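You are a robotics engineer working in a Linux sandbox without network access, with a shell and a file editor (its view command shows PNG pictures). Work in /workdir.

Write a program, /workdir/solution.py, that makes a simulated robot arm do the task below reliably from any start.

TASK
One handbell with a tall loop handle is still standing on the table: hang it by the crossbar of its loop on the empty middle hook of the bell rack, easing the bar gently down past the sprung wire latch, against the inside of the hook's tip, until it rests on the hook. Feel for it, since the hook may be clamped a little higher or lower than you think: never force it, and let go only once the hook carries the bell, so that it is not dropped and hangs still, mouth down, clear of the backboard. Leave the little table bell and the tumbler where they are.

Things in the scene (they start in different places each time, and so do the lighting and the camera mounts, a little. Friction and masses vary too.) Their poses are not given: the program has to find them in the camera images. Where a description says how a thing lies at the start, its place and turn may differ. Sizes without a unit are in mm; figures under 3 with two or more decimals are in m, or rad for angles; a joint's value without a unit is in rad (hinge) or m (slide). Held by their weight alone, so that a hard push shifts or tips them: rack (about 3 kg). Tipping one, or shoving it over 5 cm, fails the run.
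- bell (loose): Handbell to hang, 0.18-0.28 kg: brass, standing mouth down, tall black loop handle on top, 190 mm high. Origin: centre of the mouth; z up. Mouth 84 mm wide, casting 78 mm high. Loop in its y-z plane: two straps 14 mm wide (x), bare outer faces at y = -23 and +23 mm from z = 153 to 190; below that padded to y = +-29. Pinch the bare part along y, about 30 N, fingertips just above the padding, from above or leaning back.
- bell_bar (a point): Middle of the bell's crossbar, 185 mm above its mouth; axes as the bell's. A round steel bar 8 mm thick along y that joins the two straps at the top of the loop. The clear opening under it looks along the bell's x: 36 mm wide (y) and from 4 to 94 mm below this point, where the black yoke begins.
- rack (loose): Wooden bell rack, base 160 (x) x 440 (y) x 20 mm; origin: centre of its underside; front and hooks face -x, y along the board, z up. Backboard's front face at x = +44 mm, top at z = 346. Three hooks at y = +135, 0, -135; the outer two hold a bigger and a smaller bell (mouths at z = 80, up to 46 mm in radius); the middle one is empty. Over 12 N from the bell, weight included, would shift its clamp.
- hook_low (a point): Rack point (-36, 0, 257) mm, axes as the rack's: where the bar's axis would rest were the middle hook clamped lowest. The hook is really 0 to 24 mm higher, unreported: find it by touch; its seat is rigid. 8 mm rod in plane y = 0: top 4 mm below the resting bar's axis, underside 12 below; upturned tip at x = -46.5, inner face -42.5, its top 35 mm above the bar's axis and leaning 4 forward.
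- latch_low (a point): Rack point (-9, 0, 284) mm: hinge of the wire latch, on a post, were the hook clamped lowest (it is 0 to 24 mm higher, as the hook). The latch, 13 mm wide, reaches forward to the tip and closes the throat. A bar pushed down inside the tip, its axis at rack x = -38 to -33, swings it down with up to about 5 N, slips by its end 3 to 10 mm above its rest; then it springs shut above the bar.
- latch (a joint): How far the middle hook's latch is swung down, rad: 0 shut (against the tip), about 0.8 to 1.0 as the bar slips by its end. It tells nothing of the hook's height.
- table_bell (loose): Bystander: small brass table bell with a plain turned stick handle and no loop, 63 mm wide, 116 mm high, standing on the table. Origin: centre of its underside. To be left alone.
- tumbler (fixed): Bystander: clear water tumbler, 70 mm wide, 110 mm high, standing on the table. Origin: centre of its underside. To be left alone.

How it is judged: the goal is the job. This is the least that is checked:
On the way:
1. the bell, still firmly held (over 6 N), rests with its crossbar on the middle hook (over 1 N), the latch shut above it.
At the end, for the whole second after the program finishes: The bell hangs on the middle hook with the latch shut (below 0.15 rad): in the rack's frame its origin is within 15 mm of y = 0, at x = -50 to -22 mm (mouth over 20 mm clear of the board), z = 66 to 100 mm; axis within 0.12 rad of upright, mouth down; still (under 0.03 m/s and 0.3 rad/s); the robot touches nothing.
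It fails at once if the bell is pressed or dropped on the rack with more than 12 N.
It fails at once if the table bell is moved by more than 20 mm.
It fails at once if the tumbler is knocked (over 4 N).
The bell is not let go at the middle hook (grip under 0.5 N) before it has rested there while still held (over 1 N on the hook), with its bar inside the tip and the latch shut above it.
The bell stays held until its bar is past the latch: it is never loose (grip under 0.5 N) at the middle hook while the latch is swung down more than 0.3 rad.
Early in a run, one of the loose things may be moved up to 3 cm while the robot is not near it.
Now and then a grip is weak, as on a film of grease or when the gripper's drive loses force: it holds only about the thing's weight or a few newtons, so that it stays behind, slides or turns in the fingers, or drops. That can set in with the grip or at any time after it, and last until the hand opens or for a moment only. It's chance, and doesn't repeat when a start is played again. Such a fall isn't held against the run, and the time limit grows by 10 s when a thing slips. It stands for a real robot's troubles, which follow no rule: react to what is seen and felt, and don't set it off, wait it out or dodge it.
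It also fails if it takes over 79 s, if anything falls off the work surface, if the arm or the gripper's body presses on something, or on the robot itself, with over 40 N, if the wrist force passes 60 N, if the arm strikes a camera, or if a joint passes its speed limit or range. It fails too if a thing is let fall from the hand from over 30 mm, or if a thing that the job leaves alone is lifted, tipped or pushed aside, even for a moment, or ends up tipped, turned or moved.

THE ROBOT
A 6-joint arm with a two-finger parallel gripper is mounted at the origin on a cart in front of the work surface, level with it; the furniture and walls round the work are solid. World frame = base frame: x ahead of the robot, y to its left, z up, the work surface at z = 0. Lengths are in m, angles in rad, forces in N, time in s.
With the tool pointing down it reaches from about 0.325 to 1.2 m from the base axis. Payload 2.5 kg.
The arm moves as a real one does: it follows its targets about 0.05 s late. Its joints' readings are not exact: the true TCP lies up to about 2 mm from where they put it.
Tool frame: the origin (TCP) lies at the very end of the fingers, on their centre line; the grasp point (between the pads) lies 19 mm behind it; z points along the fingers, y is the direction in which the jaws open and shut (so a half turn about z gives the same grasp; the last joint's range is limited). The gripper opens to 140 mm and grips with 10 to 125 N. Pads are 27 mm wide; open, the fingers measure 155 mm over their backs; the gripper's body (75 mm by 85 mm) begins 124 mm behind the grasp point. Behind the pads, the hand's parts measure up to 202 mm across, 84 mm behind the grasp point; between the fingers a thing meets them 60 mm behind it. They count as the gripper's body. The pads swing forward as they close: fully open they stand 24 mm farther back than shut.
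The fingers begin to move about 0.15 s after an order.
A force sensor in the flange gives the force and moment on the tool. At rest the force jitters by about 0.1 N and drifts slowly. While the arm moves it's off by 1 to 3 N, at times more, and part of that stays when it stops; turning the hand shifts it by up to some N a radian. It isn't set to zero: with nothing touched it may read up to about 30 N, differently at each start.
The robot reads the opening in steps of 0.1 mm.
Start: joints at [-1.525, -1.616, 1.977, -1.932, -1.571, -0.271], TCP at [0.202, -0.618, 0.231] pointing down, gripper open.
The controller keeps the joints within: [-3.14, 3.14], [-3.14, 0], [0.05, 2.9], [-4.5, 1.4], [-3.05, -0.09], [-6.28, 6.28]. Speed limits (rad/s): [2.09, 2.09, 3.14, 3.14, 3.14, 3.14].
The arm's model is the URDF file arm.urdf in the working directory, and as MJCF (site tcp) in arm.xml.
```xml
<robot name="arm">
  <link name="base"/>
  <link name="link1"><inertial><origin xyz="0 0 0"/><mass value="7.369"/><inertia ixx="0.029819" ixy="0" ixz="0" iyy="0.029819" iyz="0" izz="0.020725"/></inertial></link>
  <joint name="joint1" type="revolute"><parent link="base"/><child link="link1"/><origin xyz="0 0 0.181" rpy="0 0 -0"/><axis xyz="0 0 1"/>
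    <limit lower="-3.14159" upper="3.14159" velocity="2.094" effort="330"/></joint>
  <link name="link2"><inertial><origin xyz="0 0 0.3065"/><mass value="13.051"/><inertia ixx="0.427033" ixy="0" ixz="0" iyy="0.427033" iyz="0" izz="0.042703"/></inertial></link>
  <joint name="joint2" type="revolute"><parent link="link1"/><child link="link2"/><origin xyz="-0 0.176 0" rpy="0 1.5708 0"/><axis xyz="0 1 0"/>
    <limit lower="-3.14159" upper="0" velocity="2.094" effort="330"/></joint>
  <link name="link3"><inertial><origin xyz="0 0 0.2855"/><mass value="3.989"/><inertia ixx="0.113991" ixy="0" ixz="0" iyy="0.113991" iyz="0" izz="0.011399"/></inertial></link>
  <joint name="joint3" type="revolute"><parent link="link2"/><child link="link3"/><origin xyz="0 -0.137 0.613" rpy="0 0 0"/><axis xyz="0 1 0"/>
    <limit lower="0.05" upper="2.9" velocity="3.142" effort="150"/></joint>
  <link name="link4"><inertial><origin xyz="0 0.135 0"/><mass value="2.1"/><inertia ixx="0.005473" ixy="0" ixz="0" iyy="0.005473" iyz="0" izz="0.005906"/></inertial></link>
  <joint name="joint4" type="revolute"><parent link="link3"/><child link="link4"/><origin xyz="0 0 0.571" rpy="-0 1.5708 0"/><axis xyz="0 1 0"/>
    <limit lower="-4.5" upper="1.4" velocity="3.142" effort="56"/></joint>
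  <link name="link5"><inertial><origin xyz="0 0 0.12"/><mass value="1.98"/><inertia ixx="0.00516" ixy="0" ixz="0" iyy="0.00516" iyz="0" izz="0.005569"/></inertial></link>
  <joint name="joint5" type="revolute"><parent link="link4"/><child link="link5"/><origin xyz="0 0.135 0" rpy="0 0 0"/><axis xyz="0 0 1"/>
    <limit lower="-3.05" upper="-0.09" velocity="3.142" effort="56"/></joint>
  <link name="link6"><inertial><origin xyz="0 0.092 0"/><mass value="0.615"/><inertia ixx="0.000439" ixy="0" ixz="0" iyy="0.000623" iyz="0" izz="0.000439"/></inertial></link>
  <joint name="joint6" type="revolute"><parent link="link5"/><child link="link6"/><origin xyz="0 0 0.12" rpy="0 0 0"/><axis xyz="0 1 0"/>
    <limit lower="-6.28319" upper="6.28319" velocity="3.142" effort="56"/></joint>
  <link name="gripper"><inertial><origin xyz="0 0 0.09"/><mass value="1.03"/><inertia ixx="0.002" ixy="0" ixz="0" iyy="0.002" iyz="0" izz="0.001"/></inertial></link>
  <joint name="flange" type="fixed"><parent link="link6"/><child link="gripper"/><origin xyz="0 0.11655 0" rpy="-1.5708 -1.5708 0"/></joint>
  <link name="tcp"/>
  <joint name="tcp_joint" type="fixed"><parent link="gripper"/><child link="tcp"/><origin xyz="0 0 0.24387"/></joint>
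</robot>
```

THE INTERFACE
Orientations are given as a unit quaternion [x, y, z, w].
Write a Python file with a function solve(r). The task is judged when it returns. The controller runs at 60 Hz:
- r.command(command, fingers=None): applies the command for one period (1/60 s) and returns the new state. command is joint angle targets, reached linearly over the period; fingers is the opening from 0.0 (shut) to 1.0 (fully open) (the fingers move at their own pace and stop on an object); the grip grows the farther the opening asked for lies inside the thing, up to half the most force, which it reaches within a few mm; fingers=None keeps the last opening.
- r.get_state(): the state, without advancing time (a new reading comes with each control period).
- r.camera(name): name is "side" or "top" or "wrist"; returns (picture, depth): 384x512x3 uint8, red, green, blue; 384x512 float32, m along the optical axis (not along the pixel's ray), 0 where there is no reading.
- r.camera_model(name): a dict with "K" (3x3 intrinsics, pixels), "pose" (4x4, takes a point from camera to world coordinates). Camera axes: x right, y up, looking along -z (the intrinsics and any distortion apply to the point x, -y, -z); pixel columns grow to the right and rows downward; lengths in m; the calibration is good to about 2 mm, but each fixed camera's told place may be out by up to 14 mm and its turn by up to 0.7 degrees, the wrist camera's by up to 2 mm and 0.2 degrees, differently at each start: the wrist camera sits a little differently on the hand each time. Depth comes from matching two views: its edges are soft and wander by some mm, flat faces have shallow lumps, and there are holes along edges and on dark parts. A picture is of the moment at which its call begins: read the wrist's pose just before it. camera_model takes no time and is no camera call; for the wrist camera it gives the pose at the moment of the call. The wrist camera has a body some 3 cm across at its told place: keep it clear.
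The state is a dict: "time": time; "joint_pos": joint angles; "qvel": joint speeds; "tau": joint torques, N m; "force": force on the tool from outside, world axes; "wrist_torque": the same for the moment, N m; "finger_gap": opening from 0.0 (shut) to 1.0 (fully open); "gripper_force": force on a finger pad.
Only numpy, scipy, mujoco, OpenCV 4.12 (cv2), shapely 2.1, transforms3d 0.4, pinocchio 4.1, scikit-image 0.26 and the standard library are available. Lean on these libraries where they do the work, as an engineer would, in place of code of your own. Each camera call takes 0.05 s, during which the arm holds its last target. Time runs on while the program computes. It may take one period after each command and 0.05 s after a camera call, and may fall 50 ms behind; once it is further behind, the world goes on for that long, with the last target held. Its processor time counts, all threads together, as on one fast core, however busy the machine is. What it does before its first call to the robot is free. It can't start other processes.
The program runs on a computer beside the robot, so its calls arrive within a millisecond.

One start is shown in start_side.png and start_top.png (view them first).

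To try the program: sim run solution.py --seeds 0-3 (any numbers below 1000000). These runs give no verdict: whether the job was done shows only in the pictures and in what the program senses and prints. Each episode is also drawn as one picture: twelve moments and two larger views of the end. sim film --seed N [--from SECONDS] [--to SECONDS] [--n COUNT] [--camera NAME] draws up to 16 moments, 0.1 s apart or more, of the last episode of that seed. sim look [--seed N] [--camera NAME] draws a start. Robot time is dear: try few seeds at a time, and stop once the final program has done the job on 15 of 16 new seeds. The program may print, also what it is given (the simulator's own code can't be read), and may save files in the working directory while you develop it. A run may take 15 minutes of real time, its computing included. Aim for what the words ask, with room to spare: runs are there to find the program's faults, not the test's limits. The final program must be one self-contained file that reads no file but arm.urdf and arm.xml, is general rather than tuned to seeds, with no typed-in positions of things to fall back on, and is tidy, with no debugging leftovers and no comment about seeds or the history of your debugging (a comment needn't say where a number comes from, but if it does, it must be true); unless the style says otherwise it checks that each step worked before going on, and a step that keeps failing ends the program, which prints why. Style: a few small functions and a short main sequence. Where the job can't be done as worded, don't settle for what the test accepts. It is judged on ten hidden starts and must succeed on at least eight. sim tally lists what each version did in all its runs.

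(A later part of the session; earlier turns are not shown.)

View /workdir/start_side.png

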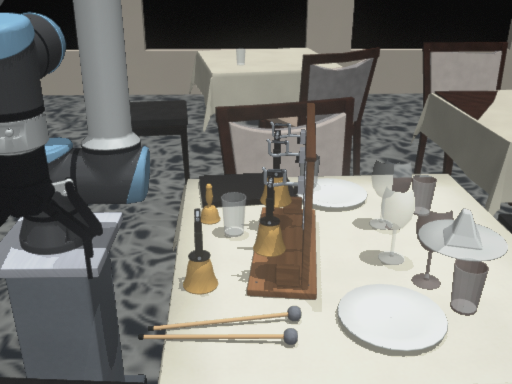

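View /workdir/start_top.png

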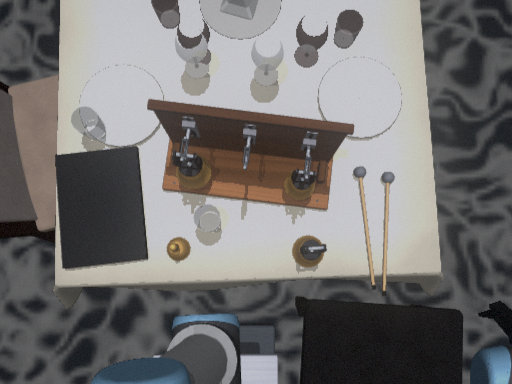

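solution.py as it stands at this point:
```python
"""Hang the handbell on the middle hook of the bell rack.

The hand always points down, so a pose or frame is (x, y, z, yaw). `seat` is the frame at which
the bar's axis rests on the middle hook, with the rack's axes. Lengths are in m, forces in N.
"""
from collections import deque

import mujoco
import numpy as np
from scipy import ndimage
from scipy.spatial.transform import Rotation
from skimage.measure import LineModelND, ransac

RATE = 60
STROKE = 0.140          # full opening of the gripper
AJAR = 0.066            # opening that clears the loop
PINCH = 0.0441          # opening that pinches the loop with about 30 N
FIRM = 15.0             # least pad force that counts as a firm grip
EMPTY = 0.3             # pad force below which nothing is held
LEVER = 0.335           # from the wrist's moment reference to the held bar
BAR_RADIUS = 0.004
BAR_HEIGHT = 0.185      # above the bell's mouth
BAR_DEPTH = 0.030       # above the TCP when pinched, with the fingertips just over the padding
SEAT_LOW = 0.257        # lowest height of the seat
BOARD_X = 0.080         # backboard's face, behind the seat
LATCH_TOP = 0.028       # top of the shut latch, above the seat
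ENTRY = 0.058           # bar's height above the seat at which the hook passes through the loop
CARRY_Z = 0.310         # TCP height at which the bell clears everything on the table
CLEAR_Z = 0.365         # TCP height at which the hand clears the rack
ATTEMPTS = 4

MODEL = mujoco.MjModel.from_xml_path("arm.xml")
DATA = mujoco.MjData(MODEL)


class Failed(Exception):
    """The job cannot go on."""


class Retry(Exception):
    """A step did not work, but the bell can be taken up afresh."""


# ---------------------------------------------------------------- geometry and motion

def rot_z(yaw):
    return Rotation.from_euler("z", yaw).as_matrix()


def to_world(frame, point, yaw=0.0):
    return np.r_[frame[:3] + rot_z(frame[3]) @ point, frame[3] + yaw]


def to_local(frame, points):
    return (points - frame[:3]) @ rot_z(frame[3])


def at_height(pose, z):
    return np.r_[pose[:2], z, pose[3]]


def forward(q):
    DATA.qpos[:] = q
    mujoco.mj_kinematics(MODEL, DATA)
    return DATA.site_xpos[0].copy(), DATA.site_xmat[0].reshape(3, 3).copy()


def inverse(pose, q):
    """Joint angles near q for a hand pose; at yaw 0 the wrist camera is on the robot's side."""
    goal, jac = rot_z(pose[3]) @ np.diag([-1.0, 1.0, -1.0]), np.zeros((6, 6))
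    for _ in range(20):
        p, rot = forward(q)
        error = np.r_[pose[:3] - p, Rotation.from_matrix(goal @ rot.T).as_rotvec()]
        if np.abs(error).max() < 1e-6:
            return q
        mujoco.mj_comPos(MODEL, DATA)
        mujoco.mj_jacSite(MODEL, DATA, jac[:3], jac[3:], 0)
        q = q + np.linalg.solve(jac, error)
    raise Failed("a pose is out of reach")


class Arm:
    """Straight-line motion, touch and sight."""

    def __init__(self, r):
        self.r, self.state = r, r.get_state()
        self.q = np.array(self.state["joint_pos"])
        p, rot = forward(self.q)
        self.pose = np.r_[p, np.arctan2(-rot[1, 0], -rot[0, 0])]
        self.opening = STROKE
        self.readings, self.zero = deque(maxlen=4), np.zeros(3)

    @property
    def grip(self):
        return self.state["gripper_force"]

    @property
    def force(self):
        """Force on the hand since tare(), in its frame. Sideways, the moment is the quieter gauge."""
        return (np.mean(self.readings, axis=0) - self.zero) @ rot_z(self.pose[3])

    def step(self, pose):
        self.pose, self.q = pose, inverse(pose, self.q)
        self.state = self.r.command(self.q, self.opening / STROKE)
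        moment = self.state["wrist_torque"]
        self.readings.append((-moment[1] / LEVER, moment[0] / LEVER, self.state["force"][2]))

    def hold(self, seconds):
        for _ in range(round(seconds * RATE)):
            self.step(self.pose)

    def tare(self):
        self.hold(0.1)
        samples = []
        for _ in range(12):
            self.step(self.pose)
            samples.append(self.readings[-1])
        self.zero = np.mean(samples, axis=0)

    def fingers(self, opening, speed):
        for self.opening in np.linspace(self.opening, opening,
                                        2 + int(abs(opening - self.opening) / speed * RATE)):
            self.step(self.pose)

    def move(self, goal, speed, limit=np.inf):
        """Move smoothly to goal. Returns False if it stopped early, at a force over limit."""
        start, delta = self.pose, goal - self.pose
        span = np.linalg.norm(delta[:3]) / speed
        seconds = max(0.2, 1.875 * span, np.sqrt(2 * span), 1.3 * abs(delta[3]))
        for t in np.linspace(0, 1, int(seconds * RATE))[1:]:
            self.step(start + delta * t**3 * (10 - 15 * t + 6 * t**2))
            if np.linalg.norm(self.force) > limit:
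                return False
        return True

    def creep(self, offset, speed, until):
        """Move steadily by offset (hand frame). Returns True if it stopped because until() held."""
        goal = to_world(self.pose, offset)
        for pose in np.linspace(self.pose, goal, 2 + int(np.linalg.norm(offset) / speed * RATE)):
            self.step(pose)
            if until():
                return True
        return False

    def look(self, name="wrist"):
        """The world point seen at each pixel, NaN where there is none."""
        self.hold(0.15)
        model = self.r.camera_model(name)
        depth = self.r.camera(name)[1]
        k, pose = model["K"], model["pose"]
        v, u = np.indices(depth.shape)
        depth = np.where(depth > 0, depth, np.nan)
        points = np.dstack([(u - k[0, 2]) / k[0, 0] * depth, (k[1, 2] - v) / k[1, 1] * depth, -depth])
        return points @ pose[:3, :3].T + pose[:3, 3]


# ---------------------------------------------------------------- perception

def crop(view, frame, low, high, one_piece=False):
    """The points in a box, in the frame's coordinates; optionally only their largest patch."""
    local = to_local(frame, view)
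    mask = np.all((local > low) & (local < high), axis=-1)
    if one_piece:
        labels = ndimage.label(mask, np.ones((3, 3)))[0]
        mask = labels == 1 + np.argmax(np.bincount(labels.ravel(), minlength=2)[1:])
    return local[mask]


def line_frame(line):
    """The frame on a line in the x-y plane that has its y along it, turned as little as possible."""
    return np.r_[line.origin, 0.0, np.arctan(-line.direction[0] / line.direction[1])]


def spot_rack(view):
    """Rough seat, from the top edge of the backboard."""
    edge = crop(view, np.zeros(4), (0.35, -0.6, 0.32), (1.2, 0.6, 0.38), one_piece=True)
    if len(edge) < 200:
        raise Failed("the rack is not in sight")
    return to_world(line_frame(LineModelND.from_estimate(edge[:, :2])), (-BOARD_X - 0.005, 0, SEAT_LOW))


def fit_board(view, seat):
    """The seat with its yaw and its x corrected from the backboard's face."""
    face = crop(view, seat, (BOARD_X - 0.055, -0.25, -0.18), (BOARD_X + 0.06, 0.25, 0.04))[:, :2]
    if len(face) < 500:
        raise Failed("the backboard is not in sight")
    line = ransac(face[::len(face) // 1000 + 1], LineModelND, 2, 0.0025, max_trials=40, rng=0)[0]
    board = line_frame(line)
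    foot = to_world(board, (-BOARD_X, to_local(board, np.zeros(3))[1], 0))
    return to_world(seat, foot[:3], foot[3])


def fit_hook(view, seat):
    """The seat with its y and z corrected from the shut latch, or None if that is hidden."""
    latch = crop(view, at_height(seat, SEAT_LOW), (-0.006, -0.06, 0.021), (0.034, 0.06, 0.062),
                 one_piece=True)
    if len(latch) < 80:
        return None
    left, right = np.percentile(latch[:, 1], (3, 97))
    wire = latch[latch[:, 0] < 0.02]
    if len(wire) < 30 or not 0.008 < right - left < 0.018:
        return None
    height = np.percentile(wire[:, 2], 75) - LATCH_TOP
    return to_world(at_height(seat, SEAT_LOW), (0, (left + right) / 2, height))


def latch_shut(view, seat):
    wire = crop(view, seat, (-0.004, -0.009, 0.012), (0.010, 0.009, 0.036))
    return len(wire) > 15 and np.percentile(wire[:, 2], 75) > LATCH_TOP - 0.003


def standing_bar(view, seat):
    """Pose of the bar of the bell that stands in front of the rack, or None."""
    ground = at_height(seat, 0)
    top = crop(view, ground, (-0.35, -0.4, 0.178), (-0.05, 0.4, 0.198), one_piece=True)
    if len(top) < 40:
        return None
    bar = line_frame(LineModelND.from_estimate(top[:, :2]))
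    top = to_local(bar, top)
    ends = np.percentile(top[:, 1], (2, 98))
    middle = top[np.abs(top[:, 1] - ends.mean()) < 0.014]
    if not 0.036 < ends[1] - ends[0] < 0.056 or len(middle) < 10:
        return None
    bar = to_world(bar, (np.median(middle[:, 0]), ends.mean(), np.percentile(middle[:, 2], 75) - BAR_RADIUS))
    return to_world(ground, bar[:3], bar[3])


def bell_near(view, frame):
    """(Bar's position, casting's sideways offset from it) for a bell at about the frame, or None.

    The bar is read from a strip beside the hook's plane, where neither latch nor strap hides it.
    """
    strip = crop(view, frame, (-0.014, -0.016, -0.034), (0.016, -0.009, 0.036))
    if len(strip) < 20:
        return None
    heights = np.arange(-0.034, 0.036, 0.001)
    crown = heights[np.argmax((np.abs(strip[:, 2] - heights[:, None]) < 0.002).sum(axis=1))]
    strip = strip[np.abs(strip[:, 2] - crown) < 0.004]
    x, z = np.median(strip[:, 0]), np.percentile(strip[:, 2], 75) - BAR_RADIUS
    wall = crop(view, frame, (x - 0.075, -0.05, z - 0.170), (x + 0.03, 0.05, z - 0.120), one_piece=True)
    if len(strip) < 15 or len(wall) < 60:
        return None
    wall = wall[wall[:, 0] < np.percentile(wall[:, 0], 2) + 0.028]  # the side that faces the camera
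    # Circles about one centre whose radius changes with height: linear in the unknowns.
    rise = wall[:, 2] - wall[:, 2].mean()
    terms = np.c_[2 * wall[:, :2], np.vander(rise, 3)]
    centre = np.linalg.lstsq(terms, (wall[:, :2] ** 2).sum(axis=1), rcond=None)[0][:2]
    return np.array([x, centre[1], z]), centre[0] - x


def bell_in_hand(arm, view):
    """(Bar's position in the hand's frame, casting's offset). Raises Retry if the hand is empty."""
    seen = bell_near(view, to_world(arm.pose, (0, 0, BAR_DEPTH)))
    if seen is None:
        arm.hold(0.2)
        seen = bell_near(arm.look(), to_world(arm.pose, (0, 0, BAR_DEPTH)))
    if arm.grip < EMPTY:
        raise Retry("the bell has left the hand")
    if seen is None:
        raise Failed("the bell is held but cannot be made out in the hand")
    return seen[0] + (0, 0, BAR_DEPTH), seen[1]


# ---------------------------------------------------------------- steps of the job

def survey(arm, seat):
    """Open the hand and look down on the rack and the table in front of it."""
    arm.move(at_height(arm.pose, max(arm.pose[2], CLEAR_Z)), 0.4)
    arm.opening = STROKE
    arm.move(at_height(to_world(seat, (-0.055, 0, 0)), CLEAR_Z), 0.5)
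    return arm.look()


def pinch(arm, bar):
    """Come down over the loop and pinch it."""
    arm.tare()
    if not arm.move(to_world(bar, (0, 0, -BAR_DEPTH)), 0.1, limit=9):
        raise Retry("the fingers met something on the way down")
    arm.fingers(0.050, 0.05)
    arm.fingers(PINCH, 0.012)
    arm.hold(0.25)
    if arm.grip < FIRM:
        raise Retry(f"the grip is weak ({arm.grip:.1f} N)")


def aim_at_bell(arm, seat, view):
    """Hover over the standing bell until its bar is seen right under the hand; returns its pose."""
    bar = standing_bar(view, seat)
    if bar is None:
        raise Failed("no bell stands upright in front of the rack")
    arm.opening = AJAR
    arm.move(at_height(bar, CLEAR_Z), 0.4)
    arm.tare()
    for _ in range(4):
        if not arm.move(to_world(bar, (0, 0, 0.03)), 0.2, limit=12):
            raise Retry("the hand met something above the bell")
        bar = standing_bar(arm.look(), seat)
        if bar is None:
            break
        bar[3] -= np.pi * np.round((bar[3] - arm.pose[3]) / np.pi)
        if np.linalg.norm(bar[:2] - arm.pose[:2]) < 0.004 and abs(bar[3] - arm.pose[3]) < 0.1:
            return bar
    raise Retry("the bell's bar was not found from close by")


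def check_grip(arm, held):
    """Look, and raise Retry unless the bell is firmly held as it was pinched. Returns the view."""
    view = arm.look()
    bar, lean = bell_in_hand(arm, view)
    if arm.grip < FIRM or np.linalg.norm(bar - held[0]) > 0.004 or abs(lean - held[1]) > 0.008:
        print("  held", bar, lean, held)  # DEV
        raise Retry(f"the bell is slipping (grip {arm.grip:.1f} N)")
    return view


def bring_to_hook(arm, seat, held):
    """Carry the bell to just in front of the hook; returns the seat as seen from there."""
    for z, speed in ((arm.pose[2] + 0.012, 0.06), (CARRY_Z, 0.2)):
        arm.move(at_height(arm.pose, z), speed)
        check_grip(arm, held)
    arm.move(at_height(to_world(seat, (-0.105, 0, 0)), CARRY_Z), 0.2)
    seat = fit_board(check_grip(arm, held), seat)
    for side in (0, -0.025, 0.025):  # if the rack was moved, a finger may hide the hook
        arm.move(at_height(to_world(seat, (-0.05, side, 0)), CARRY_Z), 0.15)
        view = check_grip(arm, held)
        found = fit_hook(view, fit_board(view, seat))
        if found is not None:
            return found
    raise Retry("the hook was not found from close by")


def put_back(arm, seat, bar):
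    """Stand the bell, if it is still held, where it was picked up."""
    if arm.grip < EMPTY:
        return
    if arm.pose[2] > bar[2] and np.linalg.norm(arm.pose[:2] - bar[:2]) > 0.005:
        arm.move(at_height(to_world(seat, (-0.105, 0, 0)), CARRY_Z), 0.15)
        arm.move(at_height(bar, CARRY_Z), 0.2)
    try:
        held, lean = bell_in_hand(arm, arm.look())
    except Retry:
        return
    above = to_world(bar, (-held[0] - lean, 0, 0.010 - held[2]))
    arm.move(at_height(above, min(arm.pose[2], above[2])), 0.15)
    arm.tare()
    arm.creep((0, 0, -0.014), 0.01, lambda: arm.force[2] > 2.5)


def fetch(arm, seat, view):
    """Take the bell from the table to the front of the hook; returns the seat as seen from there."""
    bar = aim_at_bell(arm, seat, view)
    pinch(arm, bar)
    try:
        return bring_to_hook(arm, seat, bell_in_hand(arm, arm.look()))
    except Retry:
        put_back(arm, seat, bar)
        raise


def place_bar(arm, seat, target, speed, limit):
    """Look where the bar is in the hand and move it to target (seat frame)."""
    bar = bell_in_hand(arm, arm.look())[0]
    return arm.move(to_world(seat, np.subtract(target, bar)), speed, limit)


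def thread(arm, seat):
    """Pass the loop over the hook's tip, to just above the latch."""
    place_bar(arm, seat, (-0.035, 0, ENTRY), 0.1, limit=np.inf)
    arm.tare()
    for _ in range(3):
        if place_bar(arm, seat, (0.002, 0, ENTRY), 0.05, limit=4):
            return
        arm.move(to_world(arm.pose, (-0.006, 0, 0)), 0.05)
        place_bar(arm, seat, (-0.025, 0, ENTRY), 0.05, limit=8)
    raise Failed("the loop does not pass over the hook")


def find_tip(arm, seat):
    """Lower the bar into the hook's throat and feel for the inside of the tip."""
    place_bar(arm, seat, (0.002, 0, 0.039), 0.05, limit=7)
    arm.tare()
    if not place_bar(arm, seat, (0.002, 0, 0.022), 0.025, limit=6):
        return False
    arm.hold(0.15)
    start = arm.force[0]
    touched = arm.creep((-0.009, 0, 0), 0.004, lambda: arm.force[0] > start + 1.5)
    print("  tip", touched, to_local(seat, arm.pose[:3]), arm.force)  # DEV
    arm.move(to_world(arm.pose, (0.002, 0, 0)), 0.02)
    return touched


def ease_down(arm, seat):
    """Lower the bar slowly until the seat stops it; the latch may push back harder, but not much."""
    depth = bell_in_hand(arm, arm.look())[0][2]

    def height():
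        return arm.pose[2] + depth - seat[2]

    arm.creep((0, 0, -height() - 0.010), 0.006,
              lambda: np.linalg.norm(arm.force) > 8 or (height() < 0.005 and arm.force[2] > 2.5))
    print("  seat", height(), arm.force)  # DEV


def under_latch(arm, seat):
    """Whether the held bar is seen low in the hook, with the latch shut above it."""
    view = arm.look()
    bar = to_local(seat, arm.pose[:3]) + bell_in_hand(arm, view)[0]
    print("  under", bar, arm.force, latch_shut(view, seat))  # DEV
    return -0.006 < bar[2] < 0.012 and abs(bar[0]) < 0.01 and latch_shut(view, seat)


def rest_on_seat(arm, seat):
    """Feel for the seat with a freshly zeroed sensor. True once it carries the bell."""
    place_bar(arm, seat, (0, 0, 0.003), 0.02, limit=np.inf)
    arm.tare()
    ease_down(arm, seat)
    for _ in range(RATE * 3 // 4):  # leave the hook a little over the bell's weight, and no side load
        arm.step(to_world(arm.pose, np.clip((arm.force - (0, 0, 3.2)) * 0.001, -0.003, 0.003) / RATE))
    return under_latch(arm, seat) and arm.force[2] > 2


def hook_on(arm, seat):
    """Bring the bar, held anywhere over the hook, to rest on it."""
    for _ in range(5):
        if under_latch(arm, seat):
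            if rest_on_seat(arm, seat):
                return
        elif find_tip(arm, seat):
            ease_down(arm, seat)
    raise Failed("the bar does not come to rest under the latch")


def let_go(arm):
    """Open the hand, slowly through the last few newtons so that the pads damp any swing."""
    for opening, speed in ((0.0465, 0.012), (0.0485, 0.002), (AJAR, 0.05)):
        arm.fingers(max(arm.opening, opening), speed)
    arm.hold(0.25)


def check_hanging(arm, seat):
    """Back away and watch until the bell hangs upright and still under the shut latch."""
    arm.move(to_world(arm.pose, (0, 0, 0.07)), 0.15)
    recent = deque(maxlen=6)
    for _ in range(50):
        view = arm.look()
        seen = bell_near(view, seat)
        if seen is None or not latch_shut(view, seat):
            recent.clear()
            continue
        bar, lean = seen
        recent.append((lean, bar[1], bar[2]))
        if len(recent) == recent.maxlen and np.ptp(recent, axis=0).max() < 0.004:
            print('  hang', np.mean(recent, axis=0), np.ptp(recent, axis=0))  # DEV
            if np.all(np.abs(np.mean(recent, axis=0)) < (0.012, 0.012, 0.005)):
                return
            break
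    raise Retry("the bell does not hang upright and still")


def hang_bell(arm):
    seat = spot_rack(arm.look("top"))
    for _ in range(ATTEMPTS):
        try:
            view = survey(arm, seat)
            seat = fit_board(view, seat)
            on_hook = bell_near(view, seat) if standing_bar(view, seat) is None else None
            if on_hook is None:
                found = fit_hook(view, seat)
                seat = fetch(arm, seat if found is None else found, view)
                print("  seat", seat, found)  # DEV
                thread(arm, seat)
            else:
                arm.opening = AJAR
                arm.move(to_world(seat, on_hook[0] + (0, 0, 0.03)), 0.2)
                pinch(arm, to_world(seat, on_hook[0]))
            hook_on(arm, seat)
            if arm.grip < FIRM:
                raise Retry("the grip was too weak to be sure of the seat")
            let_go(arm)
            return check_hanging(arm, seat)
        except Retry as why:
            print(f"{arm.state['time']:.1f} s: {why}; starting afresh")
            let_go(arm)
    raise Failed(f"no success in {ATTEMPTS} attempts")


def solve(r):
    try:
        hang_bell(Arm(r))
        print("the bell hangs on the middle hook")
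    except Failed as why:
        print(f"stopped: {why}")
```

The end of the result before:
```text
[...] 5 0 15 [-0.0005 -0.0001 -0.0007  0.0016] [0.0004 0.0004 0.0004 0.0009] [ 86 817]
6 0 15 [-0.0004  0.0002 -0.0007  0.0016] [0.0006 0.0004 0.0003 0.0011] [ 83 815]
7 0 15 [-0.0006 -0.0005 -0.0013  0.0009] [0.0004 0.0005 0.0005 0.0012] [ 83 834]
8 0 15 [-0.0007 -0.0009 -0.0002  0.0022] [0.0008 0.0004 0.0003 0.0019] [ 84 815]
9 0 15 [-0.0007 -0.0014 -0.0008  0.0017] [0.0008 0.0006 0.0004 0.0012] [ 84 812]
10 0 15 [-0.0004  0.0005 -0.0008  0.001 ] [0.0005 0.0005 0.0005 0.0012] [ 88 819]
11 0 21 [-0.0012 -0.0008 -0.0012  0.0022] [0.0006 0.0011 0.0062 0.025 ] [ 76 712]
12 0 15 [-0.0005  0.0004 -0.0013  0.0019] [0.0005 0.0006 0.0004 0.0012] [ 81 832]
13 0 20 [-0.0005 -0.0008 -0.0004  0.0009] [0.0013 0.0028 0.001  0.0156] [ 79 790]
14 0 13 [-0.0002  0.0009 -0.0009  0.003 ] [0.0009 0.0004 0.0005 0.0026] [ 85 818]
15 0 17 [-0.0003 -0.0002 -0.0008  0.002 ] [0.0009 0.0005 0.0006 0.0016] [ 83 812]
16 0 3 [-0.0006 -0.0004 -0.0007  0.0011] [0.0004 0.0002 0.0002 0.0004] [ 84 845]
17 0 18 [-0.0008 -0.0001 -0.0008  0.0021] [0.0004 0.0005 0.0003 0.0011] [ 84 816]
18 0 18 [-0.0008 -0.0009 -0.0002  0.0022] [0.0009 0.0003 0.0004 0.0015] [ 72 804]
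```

```bash
cd /workdir; sed -i '/# DEV$/d' solution.py; python - <<'E'
s=open('solution.py').read()
def rep(a,b):
    global s
    assert a in s,a
    s=s.replace(a,b)
a=s.index('def hang_bell')
s=s[:a]+'''def take_bell(arm, seat):
    """Get the bell into the hand, with its bar over the hook; returns the seat as last seen."""
    view = survey(arm, seat)
    seat = fit_board(view, seat)
    caught = bell_near(view, seat) if standing_bar(view, seat) is None else None
    if caught is not None:  # an earlier attempt left it on the hook
        arm.opening = AJAR
        arm.move(to_world(seat, caught[0] + (0, 0, 0.03)), 0.2)
        pinch(arm, to_world(seat, caught[0]))
        return seat
    found = fit_hook(view, seat)
    seat = fetch(arm, seat if found is None else found, view)
    thread(arm, seat)
    return seat


def hang_bell(arm):
    seat = spot_rack(arm.look("top"))
    for _ in range(ATTEMPTS):
        try:
            seat = take_bell(arm, seat)
            hook_on(arm, seat)
            let_go(arm)
            return check_hanging(arm, seat)
        except Retry as why:
            print(f"{arm.state['time']:.1f} s: {why}; starting afresh")
            let_go(arm)
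    raise Failed(f"no success in {ATTEMPTS} attempts")


def solve(r):
    try:
        offset, swing = hang_bell(Arm(r))
        print(f"the bell hangs on the middle hook, {offset * 1000:.1f} mm off plumb, "
              f"steady within {swing * 1000:.1f} mm")
    except Failed as why:
        print(f"stopped: {why}")
'''
rep('''        if under_latch(arm, seat):
            if rest_on_seat(arm, seat):
                return
        elif find_tip(arm, seat):
            ease_down(arm, seat)
''','''        if not under_latch(arm, seat):
            if find_tip(arm, seat):
                ease_down(arm, seat)
        elif rest_on_seat(arm, seat):
            if arm.grip < FIRM:
                raise Retry("the grip was too weak to be sure of the seat")
            return
''')
rep('''            if np.all(np.abs(np.mean(recent, axis=0)) < (0.012, 0.012, 0.005)):
                return
''','''            mean = np.mean(recent, axis=0)
            if np.all(np.abs(mean) < (0.012, 0.012, 0.005)):
                return np.hypot(*mean[:2]), np.ptp(recent, axis=0).max()
''')
rep('"""Back away and watch until the bell hangs upright and still under the shut latch."""','''"""Back away and watch until the bell hangs upright and still under the shut latch.

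    Returns how far its casting is off plumb, and how far it was seen to move.
    """''')
rep("BAR_HEIGHT = 0.185      # above the bell's mouth\n","")
rep('''    strip = crop(view, frame, (-0.014''','''    strip = crop(view, frame, (-0.014''')
open('solution.py','w').write(s)
E
sed -n '215,470p' solution.py
```

```text
    if len(top) < 40:
        return None
    bar = line_frame(LineModelND.from_estimate(top[:, :2]))
    top = to_local(bar, top)
    ends = np.percentile(top[:, 1], (2, 98))
    middle = top[np.abs(top[:, 1] - ends.mean()) < 0.014]
    if not 0.036 < ends[1] - ends[0] < 0.056 or len(middle) < 10:
        return None
    bar = to_world(bar, (np.median(middle[:, 0]), ends.mean(), np.percentile(middle[:, 2], 75) - BAR_RADIUS))
    return to_world(ground, bar[:3], bar[3])


def bell_near(view, frame):
    """(Bar's position, casting's sideways offset from it) for a bell at about the frame, or None.

    The bar is read from a strip beside the hook's plane, where neither latch nor strap hides it.
    """
    strip = crop(view, frame, (-0.014, -0.016, -0.034), (0.016, -0.009, 0.036))
    if len(strip) < 20:
        return None
    heights = np.arange(-0.034, 0.036, 0.001)
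    crown = heights[np.argmax((np.abs(strip[:, 2] - heights[:, None]) < 0.002).sum(axis=1))]
    strip = strip[np.abs(strip[:, 2] - crown) < 0.004]
    x, z = np.median(strip[:, 0]), np.percentile(strip[:, 2], 75) - BAR_RADIUS
    wall = crop(view, frame, (x - 0.075, -0.05, z - 0.170), (x + 0.03, 0.05, z - 0.120), one_piece=True)
    if len(strip) < 15 or len(wall) < 60:
        return None
    wall = wall[wall[:, 0] < np.percentile(wall[:, 0], 2) + 0.028]  # the side that faces the camera
    # Circles about one centre whose radius changes with height: linear in the unknowns.
    rise = wall[:, 2] - wall[:, 2].mean()
    terms = np.c_[2 * wall[:, :2], np.vander(rise, 3)]
    centre = np.linalg.lstsq(terms, (wall[:, :2] ** 2).sum(axis=1), rcond=None)[0][:2]
    return np.array([x, centre[1], z]), centre[0] - x


def bell_in_hand(arm, view):
    """(Bar's position in the hand's frame, casting's offset). Raises Retry if the hand is empty."""
    seen = bell_near(view, to_world(arm.pose, (0, 0, BAR_DEPTH)))
    if seen is None:
        arm.hold(0.2)
        seen = bell_near(arm.look(), to_world(arm.pose, (0, 0, BAR_DEPTH)))
    if arm.grip < EMPTY:
        raise Retry("the bell has left the hand")
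    if seen is None:
        raise Failed("the bell is held but cannot be made out in the hand")
    return seen[0] + (0, 0, BAR_DEPTH), seen[1]


# ---------------------------------------------------------------- steps of the job

def survey(arm, seat):
    """Open the hand and look down on the rack and the table in front of it."""
    arm.move(at_height(arm.pose, max(arm.pose[2], CLEAR_Z)), 0.4)
    arm.opening = STROKE
    arm.move(at_height(to_world(seat, (-0.055, 0, 0)), CLEAR_Z), 0.5)
    return arm.look()


def pinch(arm, bar):
    """Come down over the loop and pinch it."""
    arm.tare()
    if not arm.move(to_world(bar, (0, 0, -BAR_DEPTH)), 0.1, limit=9):
        raise Retry("the fingers met something on the way down")
    arm.fingers(0.050, 0.05)
    arm.fingers(PINCH, 0.012)
    arm.hold(0.25)
    if arm.grip < FIRM:
        raise Retry(f"the grip is weak ({arm.grip:.1f} N)")


def aim_at_bell(arm, seat, view):
    """Hover over the standing bell until its bar is seen right under the hand; returns its pose."""
    bar = standing_bar(view, seat)
    if bar is None:
        raise Failed("no bell stands upright in front of the rack")
    arm.opening = AJAR
    arm.move(at_height(bar, CLEAR_Z), 0.4)
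    arm.tare()
    for _ in range(4):
        if not arm.move(to_world(bar, (0, 0, 0.03)), 0.2, limit=12):
            raise Retry("the hand met something above the bell")
        bar = standing_bar(arm.look(), seat)
        if bar is None:
            break
        bar[3] -= np.pi * np.round((bar[3] - arm.pose[3]) / np.pi)
        if np.linalg.norm(bar[:2] - arm.pose[:2]) < 0.004 and abs(bar[3] - arm.pose[3]) < 0.1:
            return bar
    raise Retry("the bell's bar was not found from close by")


def check_grip(arm, held):
    """Look, and raise Retry unless the bell is firmly held as it was pinched. Returns the view."""
    view = arm.look()
    bar, lean = bell_in_hand(arm, view)
    if arm.grip < FIRM or np.linalg.norm(bar - held[0]) > 0.004 or abs(lean - held[1]) > 0.008:
        raise Retry(f"the bell is slipping (grip {arm.grip:.1f} N)")
    return view


def bring_to_hook(arm, seat, held):
    """Carry the bell to just in front of the hook; returns the seat as seen from there."""
    for z, speed in ((arm.pose[2] + 0.012, 0.06), (CARRY_Z, 0.2)):
        arm.move(at_height(arm.pose, z), speed)
        check_grip(arm, held)
    arm.move(at_height(to_world(seat, (-0.105, 0, 0)), CARRY_Z), 0.2)
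    seat = fit_board(check_grip(arm, held), seat)
    for side in (0, -0.025, 0.025):  # if the rack was moved, a finger may hide the hook
        arm.move(at_height(to_world(seat, (-0.05, side, 0)), CARRY_Z), 0.15)
        view = check_grip(arm, held)
        found = fit_hook(view, fit_board(view, seat))
        if found is not None:
            return found
    raise Retry("the hook was not found from close by")


def put_back(arm, seat, bar):
    """Stand the bell, if it is still held, where it was picked up."""
    if arm.grip < EMPTY:
        return
    if arm.pose[2] > bar[2] and np.linalg.norm(arm.pose[:2] - bar[:2]) > 0.005:
        arm.move(at_height(to_world(seat, (-0.105, 0, 0)), CARRY_Z), 0.15)
        arm.move(at_height(bar, CARRY_Z), 0.2)
    try:
        held, lean = bell_in_hand(arm, arm.look())
    except Retry:
        return
    above = to_world(bar, (-held[0] - lean, 0, 0.010 - held[2]))
    arm.move(at_height(above, min(arm.pose[2], above[2])), 0.15)
    arm.tare()
    arm.creep((0, 0, -0.014), 0.01, lambda: arm.force[2] > 2.5)


def fetch(arm, seat, view):
    """Take the bell from the table to the front of the hook; returns the seat as seen from there."""
    bar = aim_at_bell(arm, seat, view)
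    pinch(arm, bar)
    try:
        return bring_to_hook(arm, seat, bell_in_hand(arm, arm.look()))
    except Retry:
        put_back(arm, seat, bar)
        raise


def place_bar(arm, seat, target, speed, limit):
    """Look where the bar is in the hand and move it to target (seat frame)."""
    bar = bell_in_hand(arm, arm.look())[0]
    return arm.move(to_world(seat, np.subtract(target, bar)), speed, limit)


def thread(arm, seat):
    """Pass the loop over the hook's tip, to just above the latch."""
    place_bar(arm, seat, (-0.035, 0, ENTRY), 0.1, limit=np.inf)
    arm.tare()
    for _ in range(3):
        if place_bar(arm, seat, (0.002, 0, ENTRY), 0.05, limit=4):
            return
        arm.move(to_world(arm.pose, (-0.006, 0, 0)), 0.05)
        place_bar(arm, seat, (-0.025, 0, ENTRY), 0.05, limit=8)
    raise Failed("the loop does not pass over the hook")


def find_tip(arm, seat):
    """Lower the bar into the hook's throat and feel for the inside of the tip."""
    place_bar(arm, seat, (0.002, 0, 0.039), 0.05, limit=7)
    arm.tare()
    if not place_bar(arm, seat, (0.002, 0, 0.022), 0.025, limit=6):
        return False
    arm.hold(0.15)
    start = arm.force[0]
    touched = arm.creep((-0.009, 0, 0), 0.004, lambda: arm.force[0] > start + 1.5)
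    arm.move(to_world(arm.pose, (0.002, 0, 0)), 0.02)
    return touched


def ease_down(arm, seat):
    """Lower the bar slowly until the seat stops it; the latch may push back harder, but not much."""
    depth = bell_in_hand(arm, arm.look())[0][2]

    def height():
        return arm.pose[2] + depth - seat[2]

    arm.creep((0, 0, -height() - 0.010), 0.006,
              lambda: np.linalg.norm(arm.force) > 8 or (height() < 0.005 and arm.force[2] > 2.5))


def under_latch(arm, seat):
    """Whether the held bar is seen low in the hook, with the latch shut above it."""
    view = arm.look()
    bar = to_local(seat, arm.pose[:3]) + bell_in_hand(arm, view)[0]
    return -0.006 < bar[2] < 0.012 and abs(bar[0]) < 0.01 and latch_shut(view, seat)


def rest_on_seat(arm, seat):
    """Feel for the seat with a freshly zeroed sensor. True once it carries the bell."""
    place_bar(arm, seat, (0, 0, 0.003), 0.02, limit=np.inf)
    arm.tare()
    ease_down(arm, seat)
    for _ in range(RATE * 3 // 4):  # leave the hook a little over the bell's weight, and no side load
        arm.step(to_world(arm.pose, np.clip((arm.force - (0, 0, 3.2)) * 0.001, -0.003, 0.003) / RATE))
    return under_latch(arm, seat) and arm.force[2] > 2


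def hook_on(arm, seat):
    """Bring the bar, held anywhere over the hook, to rest on it."""
    for _ in range(5):
        if not under_latch(arm, seat):
            if find_tip(arm, seat):
                ease_down(arm, seat)
        elif rest_on_seat(arm, seat):
            if arm.grip < FIRM:
                raise Retry("the grip was too weak to be sure of the seat")
            return
    raise Failed("the bar does not come to rest under the latch")


def let_go(arm):
    """Open the hand, slowly through the last few newtons so that the pads damp any swing."""
    for opening, speed in ((0.0465, 0.012), (0.0485, 0.002), (AJAR, 0.05)):
        arm.fingers(max(arm.opening, opening), speed)
    arm.hold(0.25)


def check_hanging(arm, seat):
    """Back away and watch until the bell hangs upright and still under the shut latch.

    Returns how far its casting is off plumb, and how far it was seen to move.
    """
    arm.move(to_world(arm.pose, (0, 0, 0.07)), 0.15)
    recent = deque(maxlen=6)
    for _ in range(50):
        view = arm.look()
        seen = bell_near(view, seat)
        if seen is None or not latch_shut(view, seat):
            recent.clear()
            continue
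        bar, lean = seen
        recent.append((lean, bar[1], bar[2]))
        if len(recent) == recent.maxlen and np.ptp(recent, axis=0).max() < 0.004:
            mean = np.mean(recent, axis=0)
            if np.all(np.abs(mean) < (0.012, 0.012, 0.005)):
                return np.hypot(*mean[:2]), np.ptp(recent, axis=0).max()
            break
    raise Retry("the bell does not hang upright and still")


def take_bell(arm, seat):
    """Get the bell into the hand, with its bar over the hook; returns the seat as last seen."""
    view = survey(arm, seat)
    seat = fit_board(view, seat)
    caught = bell_near(view, seat) if standing_bar(view, seat) is None else None
    if caught is not None:  # an earlier attempt left it on the hook
        arm.opening = AJAR
        arm.move(to_world(seat, caught[0] + (0, 0, 0.03)), 0.2)
        pinch(arm, to_world(seat, caught[0]))
        return seat
    found = fit_hook(view, seat)
```

```bash
cd /workdir; python - <<'E'
s=open('solution.py').read()
def rep(a,b):
    global s
    assert a in s,a
    s=s.replace(a,b)
rep('"""Get the bell into the hand, with its bar over the hook; returns the seat as last seen."""','"""Get the bell into the hand. Returns the seat as last seen, and whether the loop is round the hook."""')
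rep('''        return seat
    found = fit_hook(view, seat)
    seat = fetch(arm, seat if found is None else found, view)
    thread(arm, seat)
    return seat
''','''        return seat, True
    found = fit_hook(view, seat)
    return fetch(arm, seat if found is None else found, view), False
''')
rep('''            seat = take_bell(arm, seat)
''','''            seat, threaded = take_bell(arm, seat)
            if not threaded:
                thread(arm, seat)
''')
open('solution.py','w').write(s)
E
sim run solution.py --seeds 100-115
```

```text
seed 100: ran (35.97 s)
  peaks (forces smoothed over 0.04 s; joint_speed as a share of its limit): {'wrist_N': 6.02, 'joint_speed': 0.72}
  printed:
    the bell hangs on the middle hook, 0.9 mm off plumb, steady within 1.5 mm
seed 101: ran (57.45 s)
  peaks (forces smoothed over 0.04 s; joint_speed as a share of its limit): {'wrist_N': 6.03, 'joint_speed': 0.75}
  printed:
    10.6 s: the bell is slipping (grip 24.5 N); starting afresh
    22.8 s: the bell is slipping (grip 7.7 N); starting afresh
    the bell hangs on the middle hook, 1.1 mm off plumb, steady within 1.0 mm
seed 102: ran (35.55 s)
  peaks (forces smoothed over 0.04 s; joint_speed as a share of its limit): {'wrist_N': 5.97, 'joint_speed': 0.75}
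  printed:
    the bell hangs on the middle hook, 1.4 mm off plumb, steady within 0.9 mm
seed 103: ran (36.12 s)
  peaks (forces smoothed over 0.04 s; joint_speed as a share of its limit): {'wrist_N': 5.85, 'joint_speed': 0.73}
  printed:
    the bell hangs on the middle hook, 2.8 mm off plumb, steady within 0.6 mm
seed 104: ran (69.12 s)
  peaks (forces smoothed over 0.04 s; joint_speed as a share of its limit): {'wrist_N': 6.05, 'joint_speed': 0.75}
  printed:
    20.4 s: the bell is slipping (grip 27.9 N); starting afresh
    33.3 s: the bell is slipping (grip 12.9 N); starting afresh
    the bell hangs on the middle hook, 1.9 mm off plumb, steady within 1.7 mm
seed 105: ran (35.08 s)
  peaks (forces smoothed over 0.04 s; joint_speed as a share of its limit): {'wrist_N': 6.09, 'joint_speed': 0.73}
  printed:
    the bell hangs on the middle hook, 1.4 mm off plumb, steady within 1.0 mm
seed 106: ran (36.2 s)
  peaks (forces smoothed over 0.04 s; joint_speed as a share of its limit): {'wrist_N': 5.78, 'joint_speed': 0.74}
  printed:
    the bell hangs on the middle hook, 1.8 mm off plumb, steady within 1.5 mm
seed 107: ran (34.95 s)
  peaks (forces smoothed over 0.04 s; joint_speed as a share of its limit): {'wrist_N': 5.53, 'joint_speed': 0.74}
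  printed:
    the bell hangs on the middle hook, 2.0 mm off plumb, steady within 1.2 mm
seed 108: ran (35.13 s)
  peaks (forces smoothed over 0.04 s; joint_speed as a share of its limit): {'wrist_N': 5.94, 'joint_speed': 0.73}
  printed:
    the bell hangs on the middle hook, 1.7 mm off plumb, steady within 0.9 mm
seed 109: ran (35.05 s)
  peaks (forces smoothed over 0.04 s; joint_speed as a share of its limit): {'wrist_N': 5.8, 'joint_speed': 0.72}
  printed:
    the bell hangs on the middle hook, 1.8 mm off plumb, steady within 0.7 mm
seed 110: ran (35.0 s)
  peaks (forces smoothed over 0.04 s; joint_speed as a share of its limit): {'wrist_N': 5.76, 'joint_speed': 0.73}
  printed:
    the bell hangs on the middle hook, 0.9 mm off plumb, steady within 1.5 mm
seed 111: ran (34.27 s)
  peaks (forces smoothed over 0.04 s; joint_speed as a share of its limit): {'wrist_N': 5.94, 'joint_speed': 0.73}
  printed:
    the bell hangs on the middle hook, 0.8 mm off plumb, steady within 1.7 mm
seed 112: ran (35.08 s)
  peaks (forces smoothed over 0.04 s; joint_speed as a share of its limit): {'wrist_N': 5.8, 'joint_speed': 0.75}
  printed:
    the bell hangs on the middle hook, 2.2 mm off plumb, steady within 1.2 mm
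seed 113: ran (34.85 s)
  peaks (forces smoothed over 0.04 s; joint_speed as a share of its limit): {'wrist_N': 5.71, 'joint_speed': 0.75}
  printed:
    the bell hangs on the middle hook, 0.3 mm off plumb, steady within 1.3 mm
seed 114: ran (34.98 s)
  peaks (forces smoothed over 0.04 s; joint_speed as a share of its limit): {'wrist_N': 5.96, 'joint_speed': 0.72}
  printed:
    the bell hangs on the middle hook, 0.6 mm off plumb, steady within 1.5 mm
seed 115: ran (35.95 s)
  peaks (forces smoothed over 0.04 s; joint_speed as a share of its limit): {'wrist_N': 6.24, 'joint_speed': 0.75}
  printed:
    the bell hangs on the middle hook, 1.5 mm off plumb, steady within 2.3 mm
seed 100 drawn, picture: /workdir/pics/film_37_100.png
seed 101 drawn, picture: /workdir/pics/film_37_101.png
seed 102 drawn, picture: /workdir/pics/film_37_102.png
seed 103 drawn, picture: /workdir/pics/film_37_103.png
seed 104 drawn, picture: /workdir/pics/film_37_104.png
seed 105 drawn, picture: /workdir/pics/film_37_105.png
seed 106 drawn, picture: /workdir/pics/film_37_106.png
seed 107 drawn, picture: /workdir/pics/film_37_107.png
seed 108 drawn, picture: /workdir/pics/film_37_108.png
seed 109 drawn, picture: /workdir/pics/film_37_109.png
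seed 110 drawn, picture: /workdir/pics/film_37_110.png
seed 111 drawn, picture: /workdir/pics/film_37_111.png
seed 112 drawn, picture: /workdir/pics/film_37_112.png
seed 113 drawn, picture: /workdir/pics/film_37_113.png
seed 114 drawn, picture: /workdir/pics/film_37_114.png
seed 115 drawn, picture: /workdir/pics/film_37_115.png
16 run
```

```bash
cd /workdir; python -c "
import cv2,numpy as np
t=[cv2.resize(cv2.imread(f'pics/film_37_{i}.png')[675:1060,60:560],(500,385)) for i in range(100,116)]
cv2.imwrite('m.png',np.vstack([np.hstack(t[i:i+4]) for i in range(0,16,4)]))
cv2.imwrite('m2.png',np.vstack([cv2.imread(f'pics/film_37_{i}.png')[:675] for i in (101,104)]))"; sim tally solution.py; grep -n "DEV\|seed" solution.py; rm -f t1.py t2.py t3.py dev.py
```

View /workdir/m.png

View /workdir/m2.png

```text
version 1, probe.py: 1 runs, on seeds 1; peak wrist force 0 N, highest fall 0 mm, largest shift of a thing to be left alone 0 mm
version 2, probe.py: 1 runs, on seeds 1; peak wrist force 2 N, highest fall 0 mm, largest shift of a thing to be left alone 0 mm
version 3, dev.py: 1 runs, on seeds 2; peak wrist force 7 N, highest fall 0 mm, largest shift of a thing to be left alone 0 mm
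version 4, dev.py: 4 runs, on seeds 0-3; peak wrist force 6 N, highest fall 0 mm, largest shift of a thing to be left alone 0 mm
version 5, dev.py: 8 runs, on seeds 4-11; peak wrist force 6 N, highest fall 1 mm, largest shift of a thing to be left alone 0 mm
version 6, t1.py: 1 runs, on seeds 12; peak wrist force 4 N, highest fall 0 mm, largest shift of a thing to be left alone 0 mm
version 7, t2.py: 1 runs, on seeds 13; peak wrist force 5 N, highest fall 19 mm, largest shift of a thing to be left alone 0 mm
version 8, t3.py: 4 runs, on seeds 14-16; peak wrist force 6 N, highest fall 130 mm, largest shift of a thing to be left alone 0 mm
version 9, solution.py as it stands: 16 runs, on seeds 100-115; peak wrist force 6 N, highest fall 0 mm, largest shift of a thing to be left alone 0 mm
```

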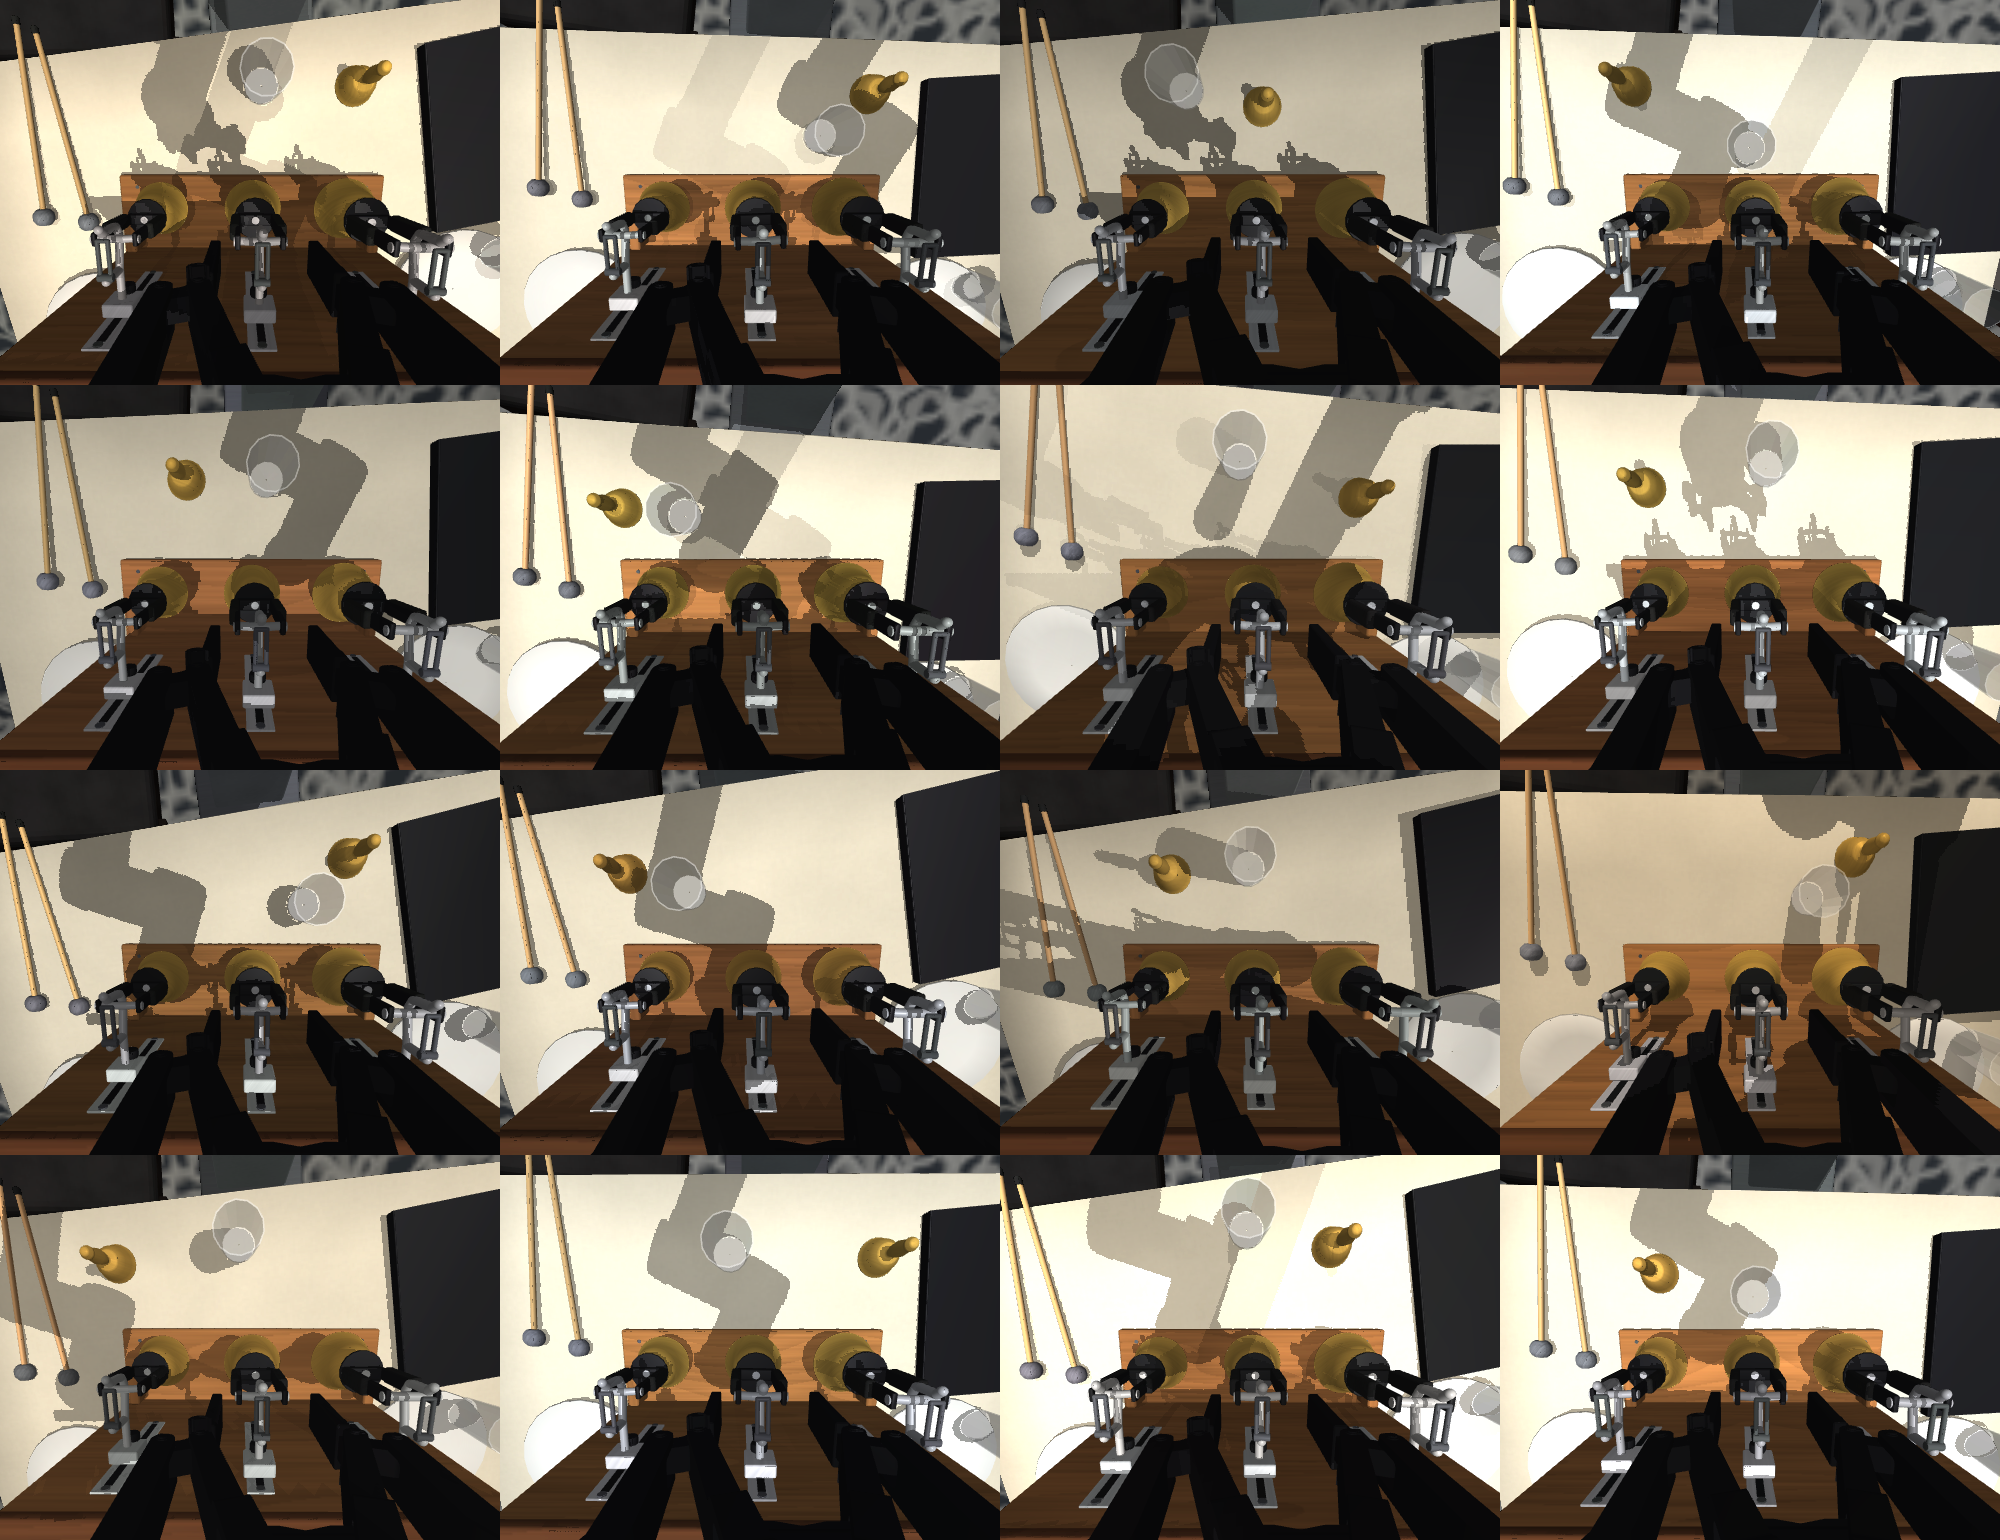

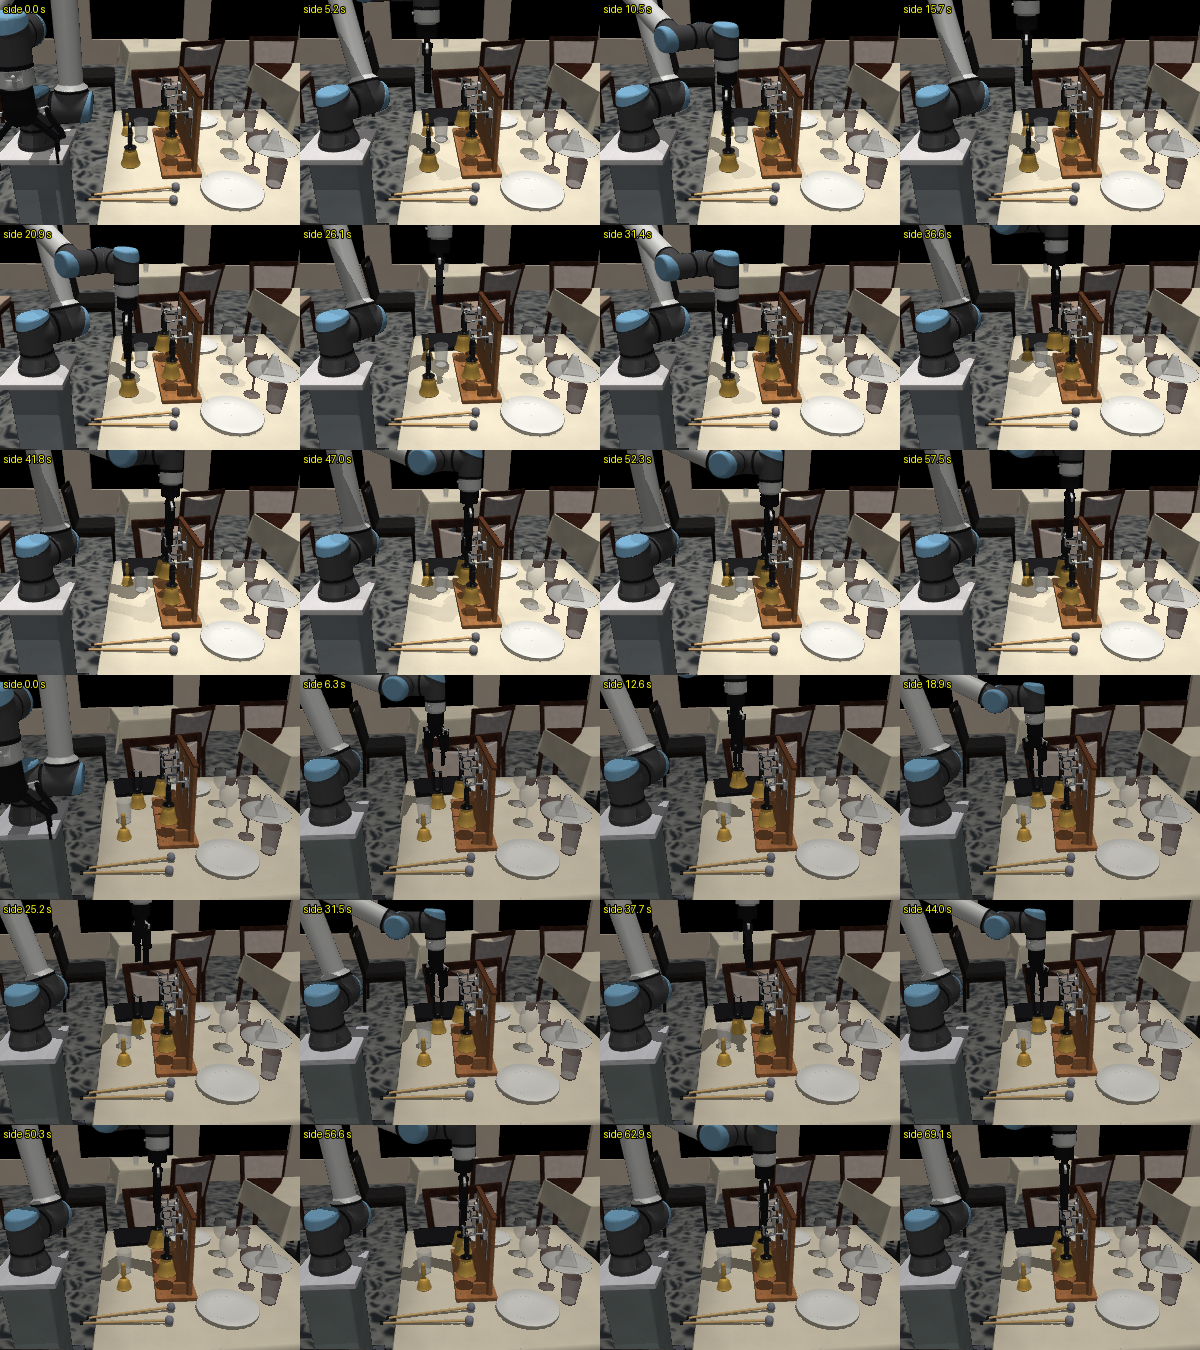

